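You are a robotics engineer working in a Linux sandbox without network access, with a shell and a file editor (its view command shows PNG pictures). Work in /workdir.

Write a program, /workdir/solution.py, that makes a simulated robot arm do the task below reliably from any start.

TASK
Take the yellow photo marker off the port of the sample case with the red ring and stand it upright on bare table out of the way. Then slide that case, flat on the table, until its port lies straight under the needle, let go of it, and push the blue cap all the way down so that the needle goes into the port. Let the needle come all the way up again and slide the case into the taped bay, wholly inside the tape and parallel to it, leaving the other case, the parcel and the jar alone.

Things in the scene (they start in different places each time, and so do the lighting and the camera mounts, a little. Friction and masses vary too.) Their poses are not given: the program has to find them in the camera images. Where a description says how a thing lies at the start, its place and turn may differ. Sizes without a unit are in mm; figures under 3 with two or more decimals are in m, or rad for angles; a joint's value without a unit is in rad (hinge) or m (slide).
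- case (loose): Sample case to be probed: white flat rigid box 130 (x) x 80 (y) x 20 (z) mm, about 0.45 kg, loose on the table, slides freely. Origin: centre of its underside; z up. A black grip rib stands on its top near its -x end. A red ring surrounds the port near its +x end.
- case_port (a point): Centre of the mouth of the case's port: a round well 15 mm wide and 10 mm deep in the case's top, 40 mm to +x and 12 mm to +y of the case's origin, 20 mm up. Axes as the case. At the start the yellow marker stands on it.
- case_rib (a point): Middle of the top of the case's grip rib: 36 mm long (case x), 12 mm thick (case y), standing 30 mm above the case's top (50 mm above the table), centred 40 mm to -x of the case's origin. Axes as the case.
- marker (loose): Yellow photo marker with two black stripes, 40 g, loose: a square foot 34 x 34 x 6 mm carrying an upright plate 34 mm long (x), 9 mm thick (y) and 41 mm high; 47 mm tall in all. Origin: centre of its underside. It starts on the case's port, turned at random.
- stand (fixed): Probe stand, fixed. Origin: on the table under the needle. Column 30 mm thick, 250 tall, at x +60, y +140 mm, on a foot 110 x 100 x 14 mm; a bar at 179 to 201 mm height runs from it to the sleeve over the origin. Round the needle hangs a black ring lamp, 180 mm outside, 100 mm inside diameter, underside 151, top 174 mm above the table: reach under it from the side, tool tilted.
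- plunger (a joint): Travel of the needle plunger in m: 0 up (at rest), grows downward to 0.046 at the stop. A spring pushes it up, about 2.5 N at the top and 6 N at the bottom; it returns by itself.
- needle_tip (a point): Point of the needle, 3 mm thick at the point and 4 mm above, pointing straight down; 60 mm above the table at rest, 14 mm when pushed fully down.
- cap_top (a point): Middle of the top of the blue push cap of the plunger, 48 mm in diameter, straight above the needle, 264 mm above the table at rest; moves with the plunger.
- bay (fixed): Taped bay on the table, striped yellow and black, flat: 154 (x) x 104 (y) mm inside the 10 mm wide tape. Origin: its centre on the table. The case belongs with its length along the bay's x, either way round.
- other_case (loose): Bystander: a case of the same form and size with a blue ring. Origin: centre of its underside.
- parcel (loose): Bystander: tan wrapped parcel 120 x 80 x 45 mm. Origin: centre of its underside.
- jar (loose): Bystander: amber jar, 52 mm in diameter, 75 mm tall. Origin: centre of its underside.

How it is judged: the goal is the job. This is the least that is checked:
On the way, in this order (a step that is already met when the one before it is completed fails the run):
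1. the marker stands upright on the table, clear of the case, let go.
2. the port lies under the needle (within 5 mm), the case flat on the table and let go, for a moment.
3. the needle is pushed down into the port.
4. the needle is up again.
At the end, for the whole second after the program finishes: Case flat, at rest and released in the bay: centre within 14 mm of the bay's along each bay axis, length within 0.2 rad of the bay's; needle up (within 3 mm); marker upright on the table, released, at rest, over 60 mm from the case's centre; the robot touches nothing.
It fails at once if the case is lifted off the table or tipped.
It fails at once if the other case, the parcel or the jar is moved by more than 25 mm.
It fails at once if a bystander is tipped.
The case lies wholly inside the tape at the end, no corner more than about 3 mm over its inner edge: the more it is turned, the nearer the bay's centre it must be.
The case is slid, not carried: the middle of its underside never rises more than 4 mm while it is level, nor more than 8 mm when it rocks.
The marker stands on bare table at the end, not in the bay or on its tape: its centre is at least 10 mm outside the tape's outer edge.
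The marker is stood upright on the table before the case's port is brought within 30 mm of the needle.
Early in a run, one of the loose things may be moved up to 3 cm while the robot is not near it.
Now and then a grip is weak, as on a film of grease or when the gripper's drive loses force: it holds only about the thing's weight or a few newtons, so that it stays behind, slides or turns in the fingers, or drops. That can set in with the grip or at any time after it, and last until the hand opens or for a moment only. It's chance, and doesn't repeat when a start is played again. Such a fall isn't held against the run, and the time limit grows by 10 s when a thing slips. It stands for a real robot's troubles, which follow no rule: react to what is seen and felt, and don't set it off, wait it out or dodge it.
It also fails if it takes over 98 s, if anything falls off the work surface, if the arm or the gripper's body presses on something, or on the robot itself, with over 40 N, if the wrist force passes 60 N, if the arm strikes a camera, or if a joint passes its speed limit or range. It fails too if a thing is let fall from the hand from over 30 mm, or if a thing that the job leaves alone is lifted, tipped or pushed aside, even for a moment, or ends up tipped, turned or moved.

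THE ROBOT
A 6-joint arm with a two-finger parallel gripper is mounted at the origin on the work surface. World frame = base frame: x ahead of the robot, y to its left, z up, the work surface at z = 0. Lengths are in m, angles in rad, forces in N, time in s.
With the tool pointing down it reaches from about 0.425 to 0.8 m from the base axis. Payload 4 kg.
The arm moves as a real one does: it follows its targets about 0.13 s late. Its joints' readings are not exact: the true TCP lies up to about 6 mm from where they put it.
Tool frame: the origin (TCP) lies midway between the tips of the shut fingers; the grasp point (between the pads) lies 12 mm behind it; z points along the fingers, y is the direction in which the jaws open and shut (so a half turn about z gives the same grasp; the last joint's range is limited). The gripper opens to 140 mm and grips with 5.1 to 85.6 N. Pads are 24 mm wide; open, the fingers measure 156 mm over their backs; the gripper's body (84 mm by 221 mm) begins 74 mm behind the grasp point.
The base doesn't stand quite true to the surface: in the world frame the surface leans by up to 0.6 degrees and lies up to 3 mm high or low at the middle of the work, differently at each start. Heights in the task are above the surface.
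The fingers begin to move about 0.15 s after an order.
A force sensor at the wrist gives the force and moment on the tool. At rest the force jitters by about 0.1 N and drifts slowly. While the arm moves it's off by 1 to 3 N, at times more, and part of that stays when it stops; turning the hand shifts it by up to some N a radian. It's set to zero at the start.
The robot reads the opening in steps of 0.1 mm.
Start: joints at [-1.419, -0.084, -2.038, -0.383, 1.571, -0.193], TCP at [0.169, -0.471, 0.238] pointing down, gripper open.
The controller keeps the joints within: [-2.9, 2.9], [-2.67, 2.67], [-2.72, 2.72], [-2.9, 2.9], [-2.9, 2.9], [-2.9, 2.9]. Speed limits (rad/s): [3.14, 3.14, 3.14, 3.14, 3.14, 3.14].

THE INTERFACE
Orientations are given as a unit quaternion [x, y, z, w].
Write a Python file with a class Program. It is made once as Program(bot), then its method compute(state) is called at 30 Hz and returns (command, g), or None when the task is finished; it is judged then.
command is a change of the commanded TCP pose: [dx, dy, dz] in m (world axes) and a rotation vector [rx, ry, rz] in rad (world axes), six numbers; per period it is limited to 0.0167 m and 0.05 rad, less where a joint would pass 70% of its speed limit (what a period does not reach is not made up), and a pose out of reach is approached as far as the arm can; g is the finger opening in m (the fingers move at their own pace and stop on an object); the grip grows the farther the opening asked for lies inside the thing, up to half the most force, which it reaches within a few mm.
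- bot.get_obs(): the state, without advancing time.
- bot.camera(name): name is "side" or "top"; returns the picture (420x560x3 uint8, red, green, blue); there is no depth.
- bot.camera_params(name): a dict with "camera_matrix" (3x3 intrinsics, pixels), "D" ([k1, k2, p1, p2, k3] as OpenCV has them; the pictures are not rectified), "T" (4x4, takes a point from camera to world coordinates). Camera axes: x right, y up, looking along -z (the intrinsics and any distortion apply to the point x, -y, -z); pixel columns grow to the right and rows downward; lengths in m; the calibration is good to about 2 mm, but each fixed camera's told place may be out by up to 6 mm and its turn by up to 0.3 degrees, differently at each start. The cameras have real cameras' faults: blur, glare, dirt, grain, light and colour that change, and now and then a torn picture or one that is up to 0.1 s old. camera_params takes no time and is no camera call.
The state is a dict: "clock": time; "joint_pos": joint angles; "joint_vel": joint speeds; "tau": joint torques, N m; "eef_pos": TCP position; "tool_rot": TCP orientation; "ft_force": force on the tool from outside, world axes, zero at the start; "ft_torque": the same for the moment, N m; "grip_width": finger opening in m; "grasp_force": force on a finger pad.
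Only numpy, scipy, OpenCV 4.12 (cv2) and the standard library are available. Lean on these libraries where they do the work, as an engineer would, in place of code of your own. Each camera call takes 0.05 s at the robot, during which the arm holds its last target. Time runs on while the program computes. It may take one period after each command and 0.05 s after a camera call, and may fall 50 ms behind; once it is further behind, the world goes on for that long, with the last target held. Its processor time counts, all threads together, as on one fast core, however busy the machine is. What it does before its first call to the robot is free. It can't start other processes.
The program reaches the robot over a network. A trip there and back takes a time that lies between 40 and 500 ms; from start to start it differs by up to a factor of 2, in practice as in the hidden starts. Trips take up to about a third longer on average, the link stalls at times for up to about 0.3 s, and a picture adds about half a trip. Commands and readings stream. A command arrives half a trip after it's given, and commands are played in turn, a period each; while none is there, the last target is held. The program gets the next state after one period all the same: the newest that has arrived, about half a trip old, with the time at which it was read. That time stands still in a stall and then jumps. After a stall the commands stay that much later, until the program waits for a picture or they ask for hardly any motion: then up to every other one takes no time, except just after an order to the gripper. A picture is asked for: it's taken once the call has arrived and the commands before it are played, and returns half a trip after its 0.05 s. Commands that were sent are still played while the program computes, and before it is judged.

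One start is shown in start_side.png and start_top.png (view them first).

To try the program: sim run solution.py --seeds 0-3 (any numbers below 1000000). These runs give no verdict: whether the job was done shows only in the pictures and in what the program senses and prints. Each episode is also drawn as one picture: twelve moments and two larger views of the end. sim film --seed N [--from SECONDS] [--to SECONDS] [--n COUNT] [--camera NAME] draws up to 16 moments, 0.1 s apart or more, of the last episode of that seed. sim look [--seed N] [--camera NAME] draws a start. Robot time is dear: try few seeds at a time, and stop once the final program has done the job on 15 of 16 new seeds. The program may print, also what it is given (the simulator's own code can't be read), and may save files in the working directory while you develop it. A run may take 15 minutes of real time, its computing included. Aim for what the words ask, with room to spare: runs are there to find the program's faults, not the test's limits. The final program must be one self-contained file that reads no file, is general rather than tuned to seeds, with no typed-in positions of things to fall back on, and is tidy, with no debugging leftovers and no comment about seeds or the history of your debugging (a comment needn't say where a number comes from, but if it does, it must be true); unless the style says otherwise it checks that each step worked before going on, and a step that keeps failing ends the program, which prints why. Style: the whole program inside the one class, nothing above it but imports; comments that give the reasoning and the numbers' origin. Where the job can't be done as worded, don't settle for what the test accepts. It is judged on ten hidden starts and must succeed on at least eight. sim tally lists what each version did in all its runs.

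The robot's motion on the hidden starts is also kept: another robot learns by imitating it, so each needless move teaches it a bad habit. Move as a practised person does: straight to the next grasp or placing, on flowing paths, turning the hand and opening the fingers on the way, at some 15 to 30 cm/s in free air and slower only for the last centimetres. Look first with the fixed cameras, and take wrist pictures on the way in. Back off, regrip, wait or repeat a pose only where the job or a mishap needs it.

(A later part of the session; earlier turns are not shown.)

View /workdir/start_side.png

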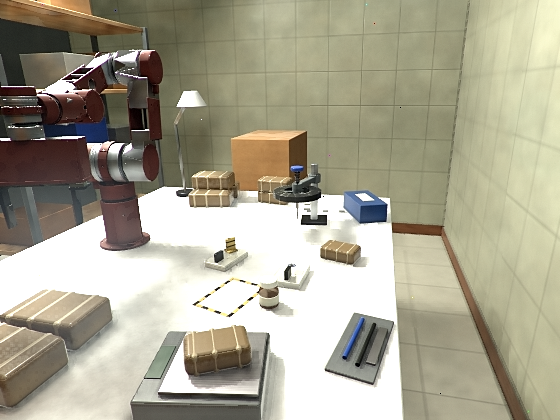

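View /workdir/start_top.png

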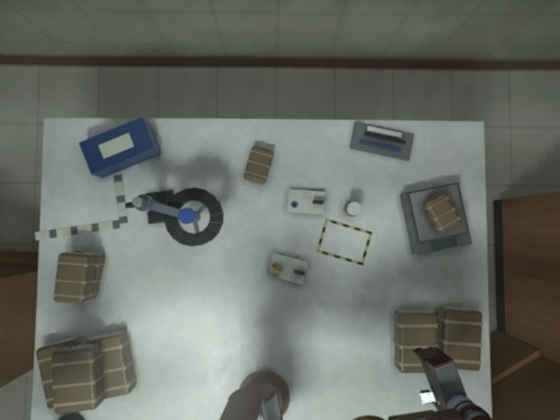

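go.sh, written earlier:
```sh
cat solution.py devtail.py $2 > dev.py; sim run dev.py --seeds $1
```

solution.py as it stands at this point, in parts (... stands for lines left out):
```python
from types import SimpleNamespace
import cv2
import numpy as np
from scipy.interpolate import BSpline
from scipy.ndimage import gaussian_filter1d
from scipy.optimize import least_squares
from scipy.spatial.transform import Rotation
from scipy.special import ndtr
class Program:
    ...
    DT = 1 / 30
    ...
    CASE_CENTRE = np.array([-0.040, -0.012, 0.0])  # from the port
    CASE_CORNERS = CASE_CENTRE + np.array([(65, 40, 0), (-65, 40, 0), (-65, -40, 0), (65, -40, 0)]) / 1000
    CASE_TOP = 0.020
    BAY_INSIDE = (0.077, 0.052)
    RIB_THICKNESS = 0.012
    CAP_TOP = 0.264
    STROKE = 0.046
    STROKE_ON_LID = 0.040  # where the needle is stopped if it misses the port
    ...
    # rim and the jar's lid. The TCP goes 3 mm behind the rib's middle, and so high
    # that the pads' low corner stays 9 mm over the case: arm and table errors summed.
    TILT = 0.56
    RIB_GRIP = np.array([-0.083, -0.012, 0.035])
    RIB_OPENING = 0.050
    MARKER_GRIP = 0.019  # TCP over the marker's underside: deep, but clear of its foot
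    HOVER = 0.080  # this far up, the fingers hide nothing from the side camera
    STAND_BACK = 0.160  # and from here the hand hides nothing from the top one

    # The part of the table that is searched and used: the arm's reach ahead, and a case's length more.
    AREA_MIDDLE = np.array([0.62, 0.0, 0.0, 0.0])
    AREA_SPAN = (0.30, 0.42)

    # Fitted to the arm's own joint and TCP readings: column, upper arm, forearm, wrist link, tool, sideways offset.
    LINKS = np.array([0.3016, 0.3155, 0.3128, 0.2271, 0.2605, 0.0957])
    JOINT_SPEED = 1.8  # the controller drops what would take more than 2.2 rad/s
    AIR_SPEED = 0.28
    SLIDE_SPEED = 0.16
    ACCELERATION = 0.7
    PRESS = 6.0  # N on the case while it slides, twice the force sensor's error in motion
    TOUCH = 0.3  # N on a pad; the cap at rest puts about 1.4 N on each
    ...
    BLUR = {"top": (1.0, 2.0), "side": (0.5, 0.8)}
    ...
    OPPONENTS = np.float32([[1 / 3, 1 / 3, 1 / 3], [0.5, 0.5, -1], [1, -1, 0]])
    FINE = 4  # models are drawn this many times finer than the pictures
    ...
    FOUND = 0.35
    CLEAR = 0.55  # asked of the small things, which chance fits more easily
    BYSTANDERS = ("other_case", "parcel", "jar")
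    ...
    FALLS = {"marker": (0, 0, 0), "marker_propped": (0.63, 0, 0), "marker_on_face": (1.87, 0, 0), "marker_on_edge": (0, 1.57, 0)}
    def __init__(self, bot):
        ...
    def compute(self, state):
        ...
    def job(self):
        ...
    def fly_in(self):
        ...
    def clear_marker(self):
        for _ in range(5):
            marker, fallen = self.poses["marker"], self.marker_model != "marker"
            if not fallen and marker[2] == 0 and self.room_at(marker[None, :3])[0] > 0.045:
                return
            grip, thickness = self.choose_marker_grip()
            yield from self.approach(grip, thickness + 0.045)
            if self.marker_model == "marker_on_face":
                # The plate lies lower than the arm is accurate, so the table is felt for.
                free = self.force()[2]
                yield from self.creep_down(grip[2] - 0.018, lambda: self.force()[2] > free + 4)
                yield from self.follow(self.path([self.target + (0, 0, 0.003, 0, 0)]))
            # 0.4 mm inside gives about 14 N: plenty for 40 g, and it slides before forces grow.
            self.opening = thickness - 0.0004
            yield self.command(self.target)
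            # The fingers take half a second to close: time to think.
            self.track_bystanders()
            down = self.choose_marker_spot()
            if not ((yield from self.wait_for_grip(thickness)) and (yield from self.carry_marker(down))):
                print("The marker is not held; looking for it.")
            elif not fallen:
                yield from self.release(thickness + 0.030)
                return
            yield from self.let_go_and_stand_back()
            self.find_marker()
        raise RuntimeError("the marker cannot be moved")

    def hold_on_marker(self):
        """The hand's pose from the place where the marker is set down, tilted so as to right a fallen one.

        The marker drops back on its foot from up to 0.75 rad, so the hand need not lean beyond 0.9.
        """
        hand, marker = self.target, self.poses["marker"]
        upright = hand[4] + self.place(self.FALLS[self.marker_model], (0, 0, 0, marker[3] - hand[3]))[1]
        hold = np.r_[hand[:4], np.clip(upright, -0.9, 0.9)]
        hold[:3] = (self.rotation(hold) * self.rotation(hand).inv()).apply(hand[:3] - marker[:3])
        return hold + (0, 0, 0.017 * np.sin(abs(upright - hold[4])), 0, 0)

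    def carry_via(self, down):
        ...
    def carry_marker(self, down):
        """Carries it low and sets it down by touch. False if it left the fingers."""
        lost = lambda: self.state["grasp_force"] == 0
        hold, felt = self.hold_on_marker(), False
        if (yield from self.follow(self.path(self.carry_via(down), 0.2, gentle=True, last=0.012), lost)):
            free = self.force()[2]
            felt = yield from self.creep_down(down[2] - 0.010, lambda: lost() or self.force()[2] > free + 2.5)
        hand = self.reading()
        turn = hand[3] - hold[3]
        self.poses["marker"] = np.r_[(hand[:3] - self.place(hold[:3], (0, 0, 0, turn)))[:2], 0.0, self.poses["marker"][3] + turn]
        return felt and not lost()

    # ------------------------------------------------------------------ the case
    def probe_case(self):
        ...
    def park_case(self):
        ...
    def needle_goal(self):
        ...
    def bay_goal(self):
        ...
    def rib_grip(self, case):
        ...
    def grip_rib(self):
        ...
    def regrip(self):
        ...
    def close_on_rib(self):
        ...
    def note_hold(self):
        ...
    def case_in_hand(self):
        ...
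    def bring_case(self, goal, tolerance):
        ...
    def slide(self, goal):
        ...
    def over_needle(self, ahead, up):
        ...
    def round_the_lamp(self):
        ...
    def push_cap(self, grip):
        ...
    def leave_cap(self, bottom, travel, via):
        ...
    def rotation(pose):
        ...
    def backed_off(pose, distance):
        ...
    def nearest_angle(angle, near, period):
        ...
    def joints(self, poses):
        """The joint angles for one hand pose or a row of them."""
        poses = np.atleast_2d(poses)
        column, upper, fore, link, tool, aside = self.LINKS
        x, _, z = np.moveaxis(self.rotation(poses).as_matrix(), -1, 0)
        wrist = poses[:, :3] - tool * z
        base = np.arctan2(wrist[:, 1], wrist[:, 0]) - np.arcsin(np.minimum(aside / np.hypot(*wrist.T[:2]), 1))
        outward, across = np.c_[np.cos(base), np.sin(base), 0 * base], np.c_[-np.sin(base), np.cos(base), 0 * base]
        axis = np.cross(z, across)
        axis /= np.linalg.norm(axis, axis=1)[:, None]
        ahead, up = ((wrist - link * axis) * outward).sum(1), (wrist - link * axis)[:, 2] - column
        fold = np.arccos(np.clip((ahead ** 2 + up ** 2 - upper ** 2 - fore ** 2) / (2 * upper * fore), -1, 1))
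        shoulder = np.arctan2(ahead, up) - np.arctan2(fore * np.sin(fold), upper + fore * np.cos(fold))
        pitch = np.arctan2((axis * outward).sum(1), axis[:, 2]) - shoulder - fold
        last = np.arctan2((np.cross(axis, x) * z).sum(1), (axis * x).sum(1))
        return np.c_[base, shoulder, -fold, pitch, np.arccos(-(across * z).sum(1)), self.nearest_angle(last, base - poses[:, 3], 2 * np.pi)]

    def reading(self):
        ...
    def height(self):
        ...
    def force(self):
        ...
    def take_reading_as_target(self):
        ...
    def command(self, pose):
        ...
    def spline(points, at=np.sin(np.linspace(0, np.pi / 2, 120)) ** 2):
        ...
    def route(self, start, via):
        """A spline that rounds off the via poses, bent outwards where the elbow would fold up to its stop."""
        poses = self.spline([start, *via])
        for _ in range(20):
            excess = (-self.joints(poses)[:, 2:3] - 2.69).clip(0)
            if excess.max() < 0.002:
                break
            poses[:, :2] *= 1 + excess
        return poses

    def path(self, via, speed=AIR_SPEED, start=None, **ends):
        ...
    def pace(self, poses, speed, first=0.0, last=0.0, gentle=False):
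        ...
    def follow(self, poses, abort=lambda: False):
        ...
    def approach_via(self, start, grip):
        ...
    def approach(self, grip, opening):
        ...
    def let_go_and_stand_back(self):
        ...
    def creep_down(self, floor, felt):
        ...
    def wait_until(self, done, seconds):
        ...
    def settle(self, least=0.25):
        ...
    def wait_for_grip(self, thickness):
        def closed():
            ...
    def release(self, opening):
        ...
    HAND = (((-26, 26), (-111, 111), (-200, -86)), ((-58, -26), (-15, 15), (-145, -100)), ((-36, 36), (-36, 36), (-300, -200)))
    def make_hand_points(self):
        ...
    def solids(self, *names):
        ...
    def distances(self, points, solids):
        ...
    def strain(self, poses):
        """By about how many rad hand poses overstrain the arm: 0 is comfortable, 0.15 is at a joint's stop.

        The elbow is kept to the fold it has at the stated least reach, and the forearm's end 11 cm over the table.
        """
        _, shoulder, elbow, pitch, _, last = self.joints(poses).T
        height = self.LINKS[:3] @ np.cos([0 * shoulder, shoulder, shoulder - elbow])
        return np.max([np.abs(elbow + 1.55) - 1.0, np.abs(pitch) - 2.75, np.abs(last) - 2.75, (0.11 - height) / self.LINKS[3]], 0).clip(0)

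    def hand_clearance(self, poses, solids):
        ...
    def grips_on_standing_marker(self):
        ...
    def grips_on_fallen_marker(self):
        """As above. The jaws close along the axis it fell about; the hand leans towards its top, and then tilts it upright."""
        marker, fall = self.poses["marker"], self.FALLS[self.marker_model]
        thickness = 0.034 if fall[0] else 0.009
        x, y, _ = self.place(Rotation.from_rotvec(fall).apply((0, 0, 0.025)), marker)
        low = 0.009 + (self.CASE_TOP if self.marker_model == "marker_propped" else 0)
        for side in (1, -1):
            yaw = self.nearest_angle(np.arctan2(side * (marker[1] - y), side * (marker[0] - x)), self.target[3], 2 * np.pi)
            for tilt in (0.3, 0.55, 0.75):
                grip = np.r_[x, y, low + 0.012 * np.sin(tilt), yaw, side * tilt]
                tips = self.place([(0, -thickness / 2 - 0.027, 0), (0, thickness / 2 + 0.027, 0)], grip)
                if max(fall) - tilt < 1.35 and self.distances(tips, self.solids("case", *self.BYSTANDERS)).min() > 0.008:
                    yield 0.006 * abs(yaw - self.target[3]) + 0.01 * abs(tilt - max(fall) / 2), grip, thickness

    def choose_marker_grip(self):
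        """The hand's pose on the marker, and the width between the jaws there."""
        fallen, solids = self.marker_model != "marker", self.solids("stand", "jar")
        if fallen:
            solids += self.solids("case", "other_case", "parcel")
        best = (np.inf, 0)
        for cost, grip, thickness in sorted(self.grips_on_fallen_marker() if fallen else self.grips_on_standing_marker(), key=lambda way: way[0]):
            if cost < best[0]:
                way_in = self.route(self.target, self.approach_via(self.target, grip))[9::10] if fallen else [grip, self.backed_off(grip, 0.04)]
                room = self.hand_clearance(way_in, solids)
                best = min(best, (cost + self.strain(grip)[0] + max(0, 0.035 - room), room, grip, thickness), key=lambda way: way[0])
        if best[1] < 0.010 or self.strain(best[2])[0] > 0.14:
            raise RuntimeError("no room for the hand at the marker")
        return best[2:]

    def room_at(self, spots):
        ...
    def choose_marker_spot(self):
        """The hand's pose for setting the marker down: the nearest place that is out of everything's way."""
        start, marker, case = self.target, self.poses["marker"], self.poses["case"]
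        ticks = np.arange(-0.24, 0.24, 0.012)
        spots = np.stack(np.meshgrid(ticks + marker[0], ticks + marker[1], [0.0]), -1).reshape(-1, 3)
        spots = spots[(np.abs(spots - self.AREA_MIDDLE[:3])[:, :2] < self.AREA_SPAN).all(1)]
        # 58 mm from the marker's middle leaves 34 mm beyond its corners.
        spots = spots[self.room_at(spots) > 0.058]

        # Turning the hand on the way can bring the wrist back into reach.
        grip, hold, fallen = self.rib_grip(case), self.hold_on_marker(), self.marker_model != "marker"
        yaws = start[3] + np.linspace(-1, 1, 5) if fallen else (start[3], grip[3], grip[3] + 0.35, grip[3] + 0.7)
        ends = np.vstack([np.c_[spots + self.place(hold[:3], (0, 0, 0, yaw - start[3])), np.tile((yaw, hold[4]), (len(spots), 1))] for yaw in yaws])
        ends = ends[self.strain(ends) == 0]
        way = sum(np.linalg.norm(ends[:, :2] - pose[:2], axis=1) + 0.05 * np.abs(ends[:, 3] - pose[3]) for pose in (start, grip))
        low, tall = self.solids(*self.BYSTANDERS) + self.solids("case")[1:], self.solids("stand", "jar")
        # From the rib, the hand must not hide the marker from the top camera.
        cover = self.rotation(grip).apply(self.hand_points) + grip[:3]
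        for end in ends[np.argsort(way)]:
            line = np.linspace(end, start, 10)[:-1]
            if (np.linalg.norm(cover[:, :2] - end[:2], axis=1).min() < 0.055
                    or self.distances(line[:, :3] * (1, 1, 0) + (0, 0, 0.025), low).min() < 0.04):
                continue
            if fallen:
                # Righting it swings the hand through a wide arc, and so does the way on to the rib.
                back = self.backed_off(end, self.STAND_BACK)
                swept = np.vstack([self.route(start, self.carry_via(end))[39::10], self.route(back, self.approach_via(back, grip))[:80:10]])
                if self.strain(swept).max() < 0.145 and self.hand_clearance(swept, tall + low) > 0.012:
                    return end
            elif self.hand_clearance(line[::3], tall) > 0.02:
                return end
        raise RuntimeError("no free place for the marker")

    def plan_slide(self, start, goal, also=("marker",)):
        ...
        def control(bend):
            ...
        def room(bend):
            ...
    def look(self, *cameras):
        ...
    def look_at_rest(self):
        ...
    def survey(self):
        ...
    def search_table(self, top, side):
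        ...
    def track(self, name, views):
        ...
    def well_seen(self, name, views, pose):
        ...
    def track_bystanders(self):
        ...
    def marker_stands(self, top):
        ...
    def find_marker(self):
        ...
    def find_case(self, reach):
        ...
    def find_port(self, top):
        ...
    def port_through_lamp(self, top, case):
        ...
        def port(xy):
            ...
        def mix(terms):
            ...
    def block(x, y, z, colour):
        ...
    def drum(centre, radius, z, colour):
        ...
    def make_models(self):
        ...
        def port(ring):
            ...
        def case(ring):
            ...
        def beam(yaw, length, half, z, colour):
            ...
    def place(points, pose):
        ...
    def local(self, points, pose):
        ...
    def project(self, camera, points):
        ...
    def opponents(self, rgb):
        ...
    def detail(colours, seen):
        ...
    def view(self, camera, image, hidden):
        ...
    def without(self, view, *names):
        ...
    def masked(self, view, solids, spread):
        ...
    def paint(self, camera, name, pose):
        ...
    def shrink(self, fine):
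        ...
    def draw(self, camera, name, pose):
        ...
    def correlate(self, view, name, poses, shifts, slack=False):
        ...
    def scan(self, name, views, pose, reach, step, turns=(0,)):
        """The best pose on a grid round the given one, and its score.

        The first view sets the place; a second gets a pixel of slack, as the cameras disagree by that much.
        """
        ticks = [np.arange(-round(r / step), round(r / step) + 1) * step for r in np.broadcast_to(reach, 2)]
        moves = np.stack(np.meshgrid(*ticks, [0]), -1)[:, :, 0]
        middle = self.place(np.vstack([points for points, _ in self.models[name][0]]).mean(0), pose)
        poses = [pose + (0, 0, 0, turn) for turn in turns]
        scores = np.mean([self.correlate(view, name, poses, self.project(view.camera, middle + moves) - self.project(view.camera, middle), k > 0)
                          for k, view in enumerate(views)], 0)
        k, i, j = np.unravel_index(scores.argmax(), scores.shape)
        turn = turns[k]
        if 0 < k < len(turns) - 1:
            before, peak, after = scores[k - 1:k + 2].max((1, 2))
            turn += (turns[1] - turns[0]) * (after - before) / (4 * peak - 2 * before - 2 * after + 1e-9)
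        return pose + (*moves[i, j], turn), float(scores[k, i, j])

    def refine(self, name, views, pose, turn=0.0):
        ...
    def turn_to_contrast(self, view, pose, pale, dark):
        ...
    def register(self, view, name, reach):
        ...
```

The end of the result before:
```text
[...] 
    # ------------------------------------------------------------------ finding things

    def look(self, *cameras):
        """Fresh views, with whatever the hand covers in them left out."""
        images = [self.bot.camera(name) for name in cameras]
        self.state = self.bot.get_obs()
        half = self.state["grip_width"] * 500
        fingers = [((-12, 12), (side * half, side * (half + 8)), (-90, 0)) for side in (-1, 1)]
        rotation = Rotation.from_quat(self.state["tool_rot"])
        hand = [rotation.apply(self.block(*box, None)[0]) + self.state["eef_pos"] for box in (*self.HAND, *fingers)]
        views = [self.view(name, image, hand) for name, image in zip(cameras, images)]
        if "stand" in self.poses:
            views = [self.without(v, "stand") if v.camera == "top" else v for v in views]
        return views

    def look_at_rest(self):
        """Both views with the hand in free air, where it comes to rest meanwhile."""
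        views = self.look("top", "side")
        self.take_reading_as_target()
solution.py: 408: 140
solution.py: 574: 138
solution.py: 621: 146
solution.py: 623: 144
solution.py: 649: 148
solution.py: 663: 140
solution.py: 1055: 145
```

```bash
cd /workdir && cat > ed.py <<'EOF'
s=open('solution.py').read()
def rep(a,b,n=1):
    global s
    assert s.count(a)==n,(s.count(a),a)
    s=s.replace(a,b)
rep('''        turn = hand[3] - hold[3]
        self.poses["marker"] = np.r_[(hand[:3] - self.place(hold[:3], (0, 0, 0, turn)))[:2], 0.0, self.poses["marker"][3] + turn]
''','''        turn = hand[3] - hold[3]
        x, y, _ = hand[:3] - self.place(hold[:3], (0, 0, 0, turn))
        # The jaws have squared it with the hand.
        self.poses["marker"] = np.r_[x, y, 0.0, self.nearest_angle(hand[3], self.poses["marker"][3] + turn, np.pi / 2)]
''')
rep("gives about 14 N: plenty","gives 8 to 14 N: plenty")
rep("# and from here the hand hides nothing from the top one","# this far back, the hand is out of the top camera's way as well")
rep('''        The marker drops back on its foot from up to 0.75 rad, so the hand need not lean beyond 0.9.
''','''        With its weight about 18 mm up over a foot of 34, the marker drops back upright
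        from 0.75 rad, so the hand need not lean beyond 0.9.
''')
rep('''        return np.c_[base, shoulder, -fold, pitch, np.arccos(-(across * z).sum(1)), self.nearest_angle(last, base - poses[:, 3], 2 * np.pi)]
''','''        last = self.nearest_angle(last, base - poses[:, 3], 2 * np.pi)
        return np.c_[base, shoulder, -fold, pitch, np.arccos(-(across * z).sum(1)), last]
''')
rep('''        return np.max([np.abs(elbow + 1.55) - 1.0, np.abs(pitch) - 2.75, np.abs(last) - 2.75, (0.11 - height) / self.LINKS[3]], 0).clip(0)
''','''        excess = np.abs(elbow + 1.55) - 1.0, np.abs(pitch) - 2.75, np.abs(last) - 2.75, (0.11 - height) / self.LINKS[3]
        return np.max(excess, 0).clip(0)
''')
rep("bent outwards where the elbow would fold up to its stop.","bent outwards where the elbow would fold to its stop at 2.72.")
rep('''        """As above. The jaws close along the axis it fell about; the hand leans towards its top, and then tilts it upright."""
''','''        """The same for a fallen one: the jaws close along the axis it fell about, and the hand leans towards its top."""
''')
rep('''                if max(fall) - tilt < 1.35 and self.distances(tips, self.solids("case", *self.BYSTANDERS)).min() > 0.008:
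''','''                # Tilting over to 0.9 rad must leave it within 0.45 of upright, and the open fingers need room.
                if max(fall) - tilt < 1.35 and self.distances(tips, self.solids("case", *self.BYSTANDERS)).min() > 0.008:
''')
a=s.index('        fallen, solids = self.marker_model'); b=s.index('        if best[1] < 0.010')
s=s[:a]+'''        fallen = self.marker_model != "marker"
        ways = self.grips_on_fallen_marker() if fallen else self.grips_on_standing_marker()
        solids = self.solids("stand", "case", *self.BYSTANDERS) if fallen else self.solids("stand", "jar")
        best = (np.inf, 0)
        for cost, grip, thickness in sorted(ways, key=lambda way: way[0]):
            if cost >= best[0]:
                break
            if fallen:
                room = self.hand_clearance(self.route(self.target, self.approach_via(self.target, grip))[9::10], solids)
            else:
                room = self.hand_clearance([grip, self.backed_off(grip, 0.04)], solids)
            cost += self.strain(grip)[0] + max(0, 0.035 - room)
            if cost < best[0]:
                best = cost, room, grip, thickness
'''+s[b:]
rep('''        ends = np.vstack([np.c_[spots + self.place(hold[:3], (0, 0, 0, yaw - start[3])), np.tile((yaw, hold[4]), (len(spots), 1))] for yaw in yaws])
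''','''        holds = [np.r_[self.place(hold[:3], (0, 0, 0, yaw - start[3])), yaw, hold[4]] for yaw in yaws]
        ends = np.vstack([np.pad(spots, ((0, 0), (0, 2))) + turned for turned in holds])
''')
rep('''                swept = np.vstack([self.route(start, self.carry_via(end))[39::10], self.route(back, self.approach_via(back, grip))[:80:10]])
''','''                there, onward = self.route(start, self.carry_via(end)), self.route(back, self.approach_via(back, grip))
                swept = np.vstack([there[39::10], onward[:80:10]])
''')
rep('''        scores = np.mean([self.correlate(view, name, poses, self.project(view.camera, middle + moves) - self.project(view.camera, middle), k > 0)
                          for k, view in enumerate(views)], 0)
''','''        shifts = lambda view: self.project(view.camera, middle + moves) - self.project(view.camera, middle)
        scores = np.mean([self.correlate(view, name, poses, shifts(view), k > 0) for k, view in enumerate(views)], 0)
''')
open('solution.py','w').write(s)
EOF
python3 ed.py; python3 t10.py | grep -e DIFF -e Counter; python3 -m pyflakes solution.py 2>&1 | head; sed -n 725,860p solution.py; sim run solution.py --seeds 100-103
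```

```text
Counter({('marker_propped', 'ok'): 29, ('marker_on_edge', 'ok'): 28, ('marker_on_face', 'ok'): 24, ('marker_on_face', 'no room for the hand at the marker'): 12, ('marker_propped', 'no room for the hand at the marker'): 7, ('marker_on_edge', 'no room for the hand at the marker'): 6, ('marker_on_edge', 'no free place for the marker'): 2}) [0.03 0.51 0.01 0.57]
        views = [self.view(name, image, hand) for name, image in zip(cameras, images)]
        if "stand" in self.poses:
            views = [self.without(v, "stand") if v.camera == "top" else v for v in views]
        return views

    def look_at_rest(self):
        """Both views with the hand in free air, where it comes to rest meanwhile."""
        views = self.look("top", "side")
        self.take_reading_as_target()
        return views

    def survey(self):
        """Finds everything, searching all the table that the arm can work on."""
        for _ in range(3):
            self.poses = {}
            missing = self.search_table(*self.look("top", "side"))
            if not missing:
                return
        raise RuntimeError(f"cannot find the {missing}")

    def search_table(self, top, side):
        poses = self.poses
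        middle, span = self.AREA_MIDDLE, self.AREA_SPAN
        turns = lambda count, period: np.arange(count) * period / count
        anywhere = lambda name, yaws=(0,), view=top: self.scan(name, [view], middle, span, 0.005, yaws)[0]
        scores = {}

        # Round parts are found first, as they need no search over the turn.
        pose, _ = self.refine("lamp", [top], anywhere("lamp"))
        # The pale bar crosses the black lamp on its way to the column.
        bar = np.array([(0.060, 0.140, 0.0)]) * [[0.45], [0.52]] + (0, 0, 0.201)
        flanks = np.vstack([self.place(bar, (0, 0, 0, turn)) for turn in (-0.45, 0.45)])
        poses["stand"], scores["stand"] = self.refine("stand", [top], self.turn_to_contrast(top, pose, bar, flanks), 0.06)
        top, self.empty_stand = self.without(top, "stand"), top.colours
        poses["bay"], scores["bay"] = self.refine("bay", [top], anywhere("bay", turns(15, np.pi), top), 0.08)
        poses["parcel"], scores["parcel"] = self.refine("parcel", [top], anywhere("parcel", turns(4, np.pi), top), 0.35)
        self.register(side, "bay", 8)

        # The plate's turn shows far better from the side.
        pose = anywhere("marker", (0,), top) + (0, 0, self.CASE_TOP, 0)
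        pose, _ = self.scan("marker", [top, side], pose, 0.012, 0.002, turns(12, np.pi))
        poses["marker"], scores["marker"] = self.refine("marker", [top, side], pose, 0.2)

        # The case to probe is the one whose port is under the marker.
        views = [self.without(top, "marker"), self.without(side, "marker")]
        rib = np.array([(x, -0.012, 0.045) for x in (-0.090, -0.080, -0.070)])
        lid = np.array([(-0.080, -0.037, 0.020), (-0.080, 0.013, 0.020), (-0.045, -0.012, 0.020)])
        pose = self.turn_to_contrast(top, poses["marker"] * (1, 1, 0, 0), lid, rib)
        poses["case"], scores["case"] = self.refine("case", views, pose, 0.08)
        top = self.without(top, "case", "marker", "bay", "parcel")
        pose = self.turn_to_contrast(top, anywhere("blue_port", (0,), top), lid, rib)
        poses["other_case"], scores["other_case"] = self.refine("other_case", [top], pose, 0.06)

        # From above the jar is white on white. From the side its size changes with
        # distance, so the table is searched in three strips.
        pose, _ = max((self.scan("jar", [side], middle + (0, y, 0, 0), (span[0], span[1] / 3), 0.004)
                       for y in np.array([-2, 0, 2]) * span[1] / 3), key=lambda found: found[1])
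        poses["jar"], scores["jar"] = self.refine("jar", [top, side], pose)
        self.register(side, "marker", 3)
        return next((name for name, score in scores.items() if score < self.FOUND), None)

    def track(self, name, views):
        """Follows a thing that may have been moved by up to 3 cm. True if it clearly fits better elsewhere."""
        old = self.poses[name]
        pose, _ = self.scan(name, views, old, 0.036, 0.002)
        if np.hypot(*(pose - old)[:2]) < 0.005:
            return False
        pose, score = self.refine(name, views, pose, 0.0 if name == "jar" else 0.15)
        if (np.hypot(*(pose - old)[:2]) > 0.042 or score < self.scan(name, views, old, 0.002, 0.002)[1] + 0.1
                or not self.well_seen(name, views, pose)):
            return False
        self.poses[name] = pose
        return True

    def well_seen(self, name, views, pose):
        """The arm or dirt may hide a thing from one camera, but the other must then see it well."""
        return max(self.scan(name, [view], pose, 0.008, 0.002)[1] for view in views) > self.CLEAR

    def track_bystanders(self):
        """Works through the last pictures; kept for moments when the arm waits anyway."""
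        views, self.unread = [self.without(view, "case", "marker") for view in self.unread], []
        for name in self.BYSTANDERS if views else ():
            self.track(name, views)

    def marker_stands(self, top):
        """Whether the marker is seen where it was let go. Toppling would take it some 3 cm away."""
        pose, score = self.scan("marker", [top], self.poses["marker"], 0.016, 0.001)
        if score > self.CLEAR:
            self.poses["marker"] = pose
        return score > self.CLEAR

    def find_marker(self):
        """Looks for a marker that the hand has lost: still on the case, or standing or fallen on the table."""
        rests = [(name, max(0, -min(points[:, 2].min() for points, _ in self.models[name][0]))) for name in self.FALLS]
        # The bay's stripes and the black rib are easily taken for the marker's.
        rib = self.place(self.models["case"][0][-1][0], self.poses["case"])
        for _ in range(3):
            views = [self.masked(self.without(view, "bay"), [rib], 3) for view in self.look_at_rest()]
            fits = []
            for name, z in [("marker", self.CASE_TOP), *rests]:
                yaws = np.arange(8 if name == "marker" else 16) * np.pi / 8
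                pose, _ = self.scan(name, views, np.r_[self.poses["marker"][:2], z, 0], 0.15, 0.003, yaws)
                fits.append((name, *self.refine(name, views, pose, 0.2)))
            name, pose, score = max(fits, key=lambda fit: fit[2])
            if score > self.FOUND and self.well_seen(name, views, pose):
                self.marker_model, self.poses["marker"] = name, pose
                return
        raise RuntimeError("the marker is not seen anywhere")

    def find_case(self, reach):
        """Looks for the case round where it should be."""
        for _ in range(3):
            views = [self.without(view, "marker", "other_case") for view in self.look_at_rest()]
            pose, _ = self.scan("case", views, self.poses["case"], reach, 0.003, np.linspace(-0.6, 0.6, 11))
            pose, score = self.refine("case", views, pose, 0.06)
            if score > self.FOUND:
                self.poses["case"] = pose
                return
        raise RuntimeError("the case is not seen")

    def find_port(self, top):
        """Corrects the held case's place by its port. False if the port is not seen."""
        pose = reckoned = self.poses["case"]
        if np.hypot(*(pose - self.poses["stand"])[:2]) < 0.03:
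            for _ in range(2):
                pose, explained = self.port_through_lamp(top, pose)
            seen = explained > 0.4
            # A clear sight explains 0.7 to 0.95. A poorer one is no better than the arm's reckoning, about 2 mm.
            if explained < 0.7 and np.linalg.norm(pose - reckoned) < 0.005:
                pose = (pose + reckoned) / 2
        else:
            pose, _ = self.scan("port", [top], pose, 0.018, 0.001)
            pose, score = self.scan("port", [top], pose, 0.002, 0.0002)
            seen = score > self.CLEAR
        if seen:
            self.poses["case"] = pose
seed 100: ran (28.2 s, 0.32 s of it while the program computed)
  peaks (forces smoothed over 0.04 s; joint_speed as a share of its limit): {'wrist_N': 30.68, 'joint_speed': 0.42}
  printed:
    Done.
seed 101: ran (28.34 s, 0.33 s of it while the program computed)
  peaks (forces smoothed over 0.04 s; joint_speed as a share of its limit): {'wrist_N': 21.01, 'joint_speed': 0.33}
  printed:
    Done.
seed 102: ran (27.6 s, 0.27 s of it while the program computed)
  peaks (forces smoothed over 0.04 s; joint_speed as a share of its limit): {'wrist_N': 26.77, 'joint_speed': 0.38}
  printed:
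    Done.
seed 103: ran (29.75 s, 0.25 s of it while the program computed)
  peaks (forces smoothed over 0.04 s; joint_speed as a share of its limit): {'wrist_N': 26.14, 'joint_speed': 0.33}
  printed:
    Done.
seed 100 drawn, picture: /workdir/pics/film_83_100.png
seed 101 drawn, picture: /workdir/pics/film_83_101.png
seed 102 drawn, picture: /workdir/pics/film_83_102.png
seed 103 drawn, picture: /workdir/pics/film_83_103.png
4 run
```

View /workdir/pics/film_83_100.png

```bash
cd /workdir && cat ends.py; md5sum solution.py; sim run solution.py --seeds 104-109 | grep -v -e printed: | sed "s,(forces smoothed.*limit),,"
```

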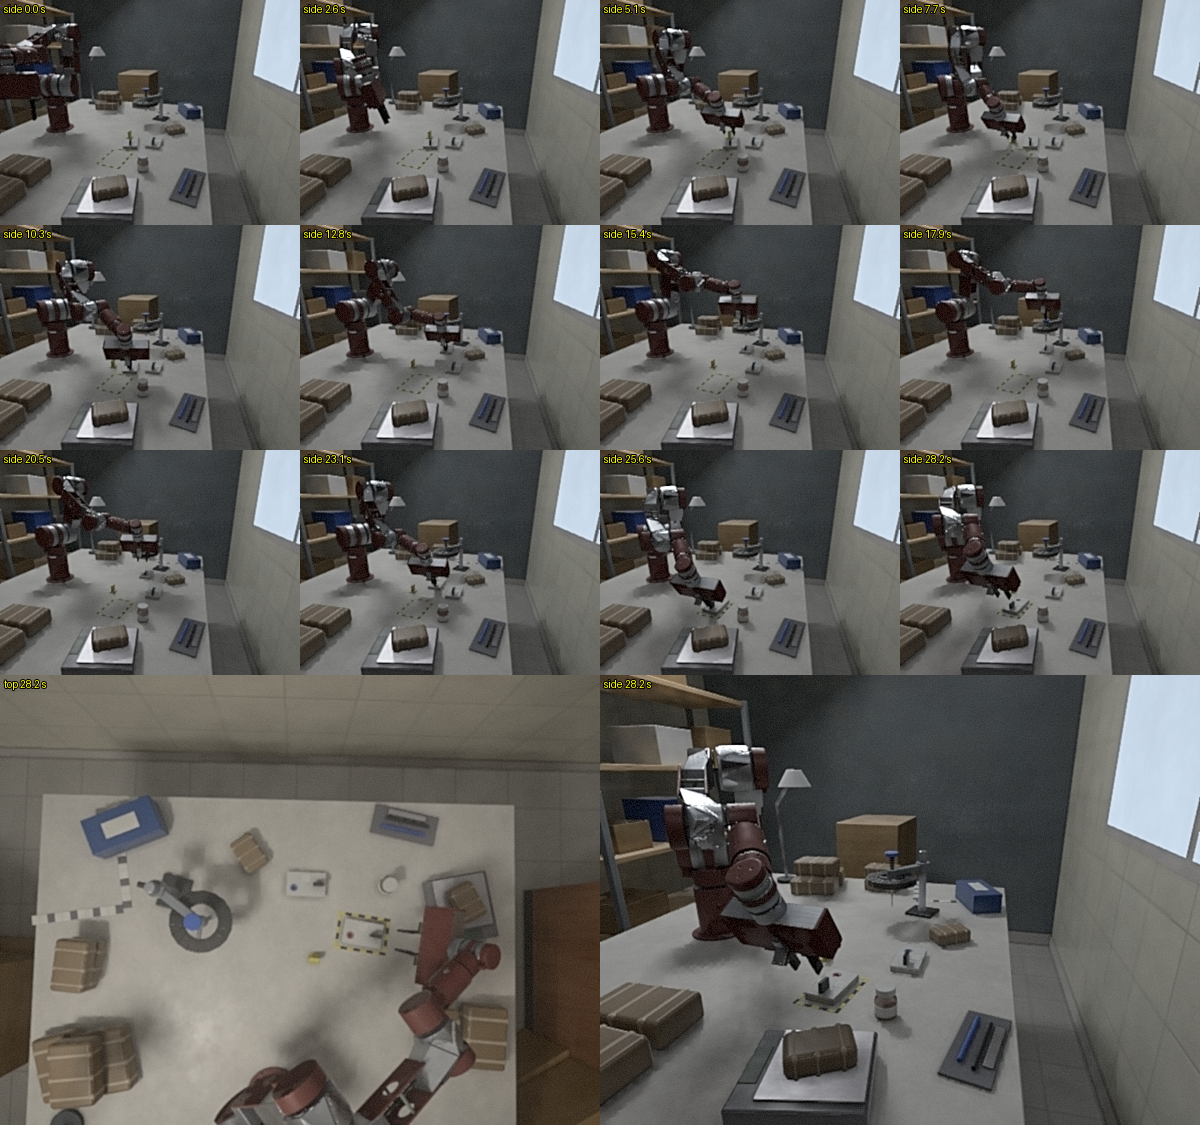

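```text
from hole import *
O=[]
for f in sorted(glob.glob('runs/*.pkl'),key=os.path.getmtime)[-int(sys.argv[1]):]:
    L,P,C=load(f);p=[p for p in P if p['cam']=='top'][-1];V=mk(C,p);P0=[q for q in P if len(q['poses'])][0]['poses']
    im=p['im'][140:300,150:400,::-1].astype(np.float32);im=(im/np.percentile(im,90)*200).clip(0,255).astype(np.uint8);im=cv2.resize(im,None,fx=1.9,fy=1.9,interpolation=cv2.INTER_CUBIC)
    for k in V.BYSTANDERS:
        uv=(V.project('top',V.place(V.models[k][0][-1 if k!='other_case' else 2][0],P0[k]))-(150,140)+.5)*1.9-.5
        cv2.polylines(im,[cv2.convexHull((uv*16).astype(np.int32))],True,(0,0,255),1,8,4)
    cv2.putText(im,f[5:-4],(5,15),0,.5,(0,255,255));O.append(im)
O+=[O[0]*0]*(-len(O)%4)
cv2.imwrite('pics/z1.png',np.vstack([np.hstack(O[i:i+4]) for i in range(0,len(O),4)]))
2c61f6012a95b76e198e8961e8728a45  solution.py
seed 104: ran (25.57 s, 0.36 s of it while the program computed)
  peaks : {'wrist_N': 29.83, 'joint_speed': 0.38}
    Done.
seed 105: ran (28.03 s, 0.24 s of it while the program computed)
  peaks : {'wrist_N': 21.46, 'joint_speed': 0.33}
    Done.
seed 106: ran (26.18 s, 0.31 s of it while the program computed)
  peaks : {'wrist_N': 25.59, 'joint_speed': 0.47}
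    Done.
seed 107: ran (6.56 s, 0.3 s of it while the program computed)
  peaks : {'wrist_N': 3.65, 'joint_speed': 0.28}
    Stopped: no free way for the case
seed 108: ran (26.87 s, 0.28 s of it while the program computed)
  peaks : {'wrist_N': 28.9, 'joint_speed': 0.34}
    Done.
seed 109: ran (19.27 s, 0.68 s of it while the program computed)
  peaks : {'wrist_N': 22.96, 'joint_speed': 0.34}
    The case is not held as it should be; taking it afresh.
    Stopped: the case is not seen
seed 104 drawn, picture: /workdir/pics/film_89_104.png
seed 105 drawn, picture: /workdir/pics/film_89_105.png
seed 106 drawn, picture: /workdir/pics/film_89_106.png
seed 107 drawn, picture: /workdir/pics/film_89_107.png
seed 108 drawn, picture: /workdir/pics/film_89_108.png
seed 109 drawn, picture: /workdir/pics/film_89_109.png
6 run
```

View /workdir/pics/film_89_107.png

View /workdir/pics/film_89_109.png

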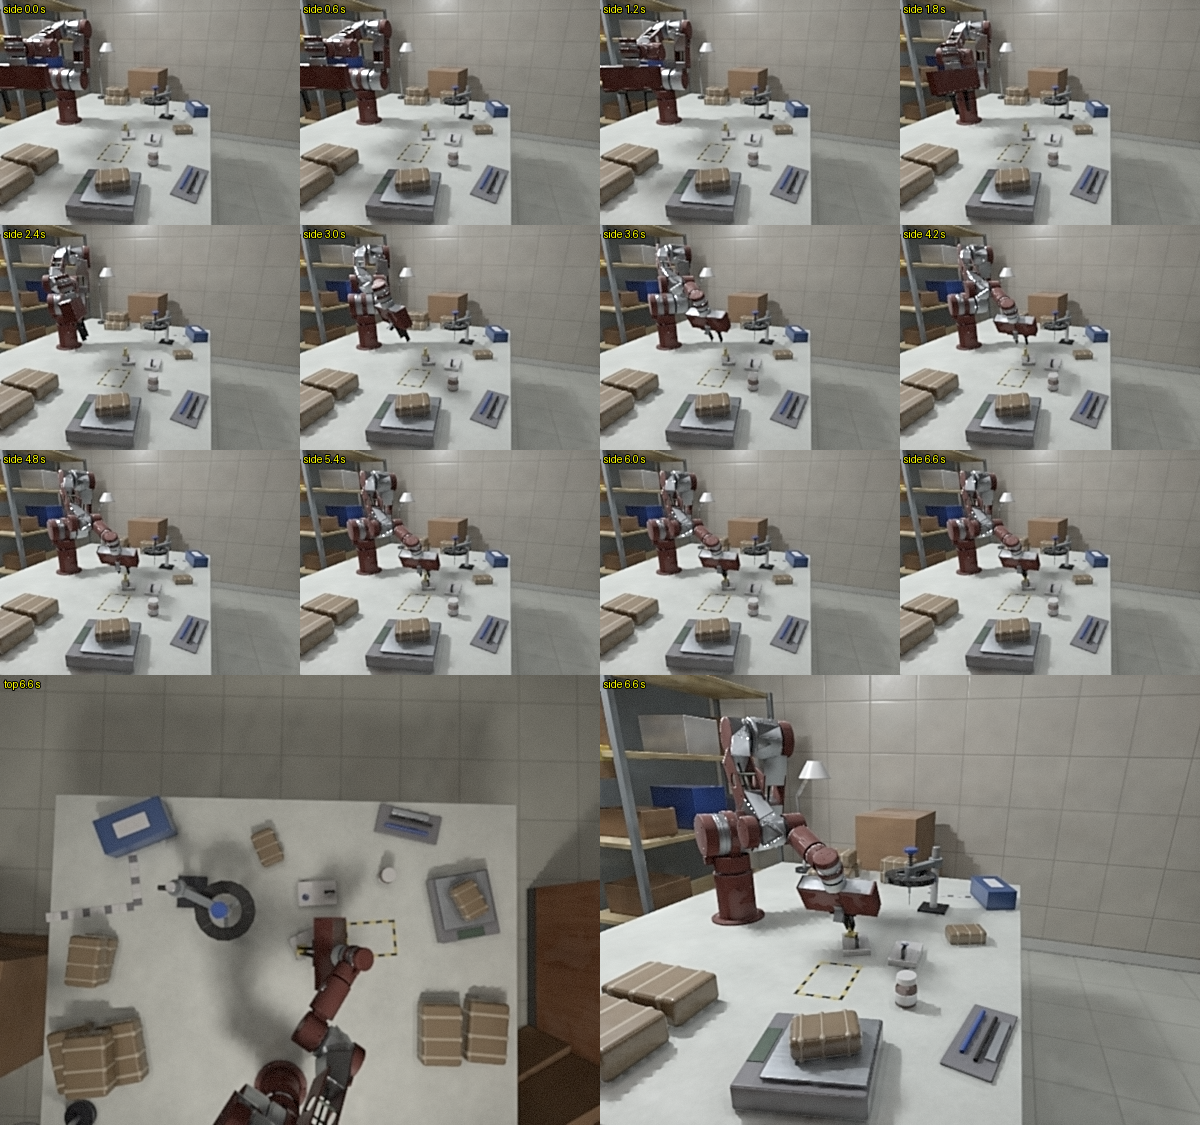

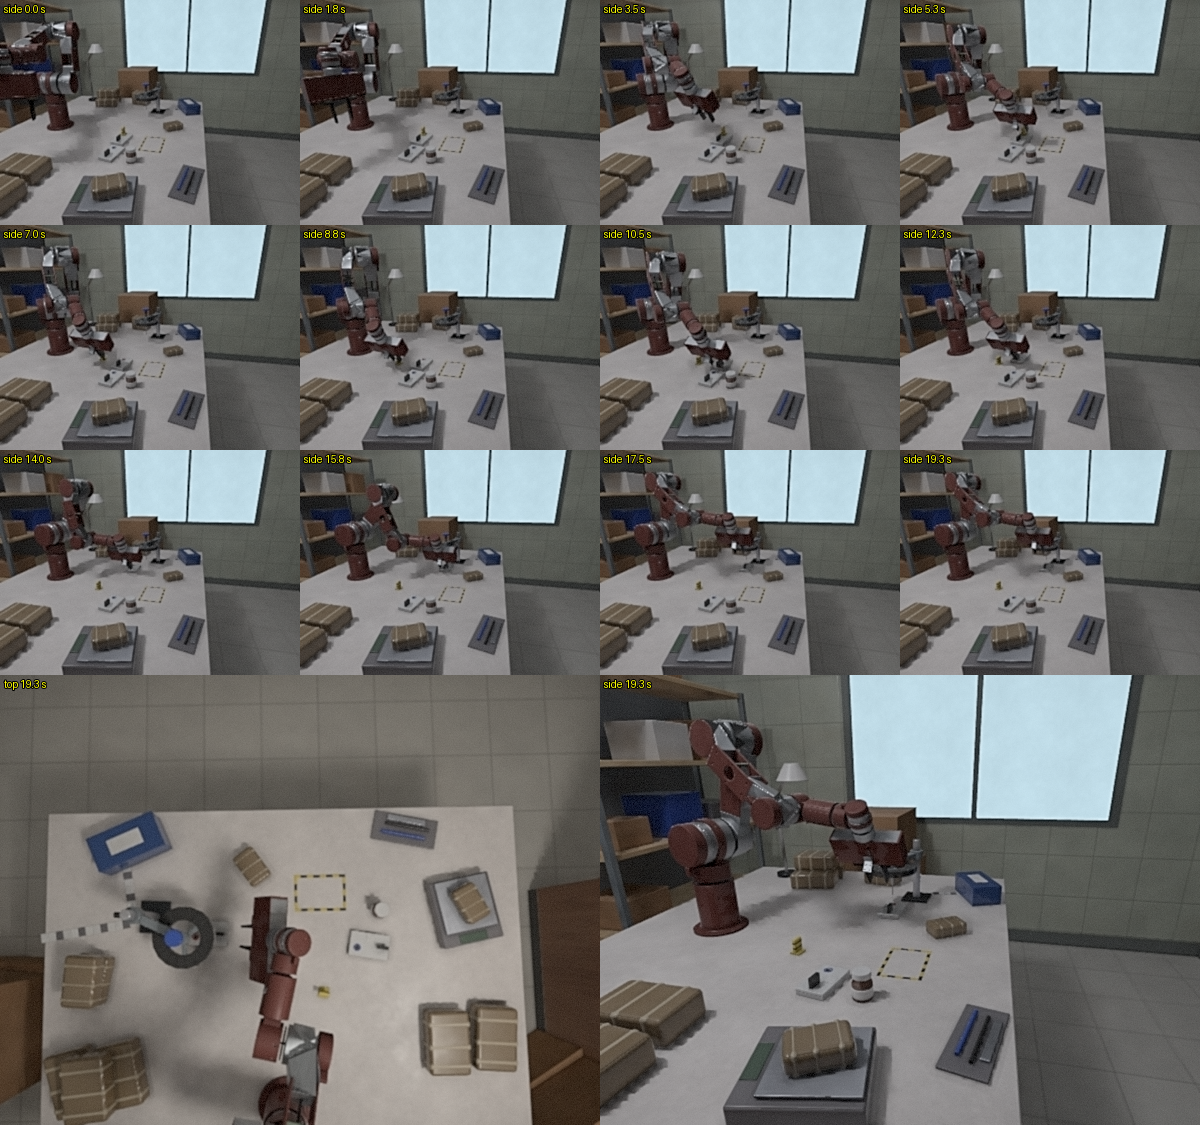

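```bash
cd /workdir && mv runs/* old/; bash go.sh 107; bash go.sh 109
```

```text
seed 107: ran (6.64 s, 0.39 s of it while the program computed)
  peaks : {'wrist_N': 3.68, 'joint_speed': 0.28}
    log 87796.pkl
    Stopped: no free way for the case
1 run
seed 109: ran (19.27 s, 0.59 s of it while the program computed)
  peaks : {'wrist_N': 28.45, 'joint_speed': 0.34}
    log 76655.pkl
      11.3 port d [0.2 0.2] 0.90 goal [-179.5    7. ]
      11.3 marker [1. 1.] 0.79
      15.0 slide True Fz -2.4..6.8 gf min 43 dz -4.6
      15.2 port d [0. 0.] 0.79 goal [-0.1  1.1]
    The case is not held as it should be; taking it afresh.
    Stopped: the case is not seen
1 run
```

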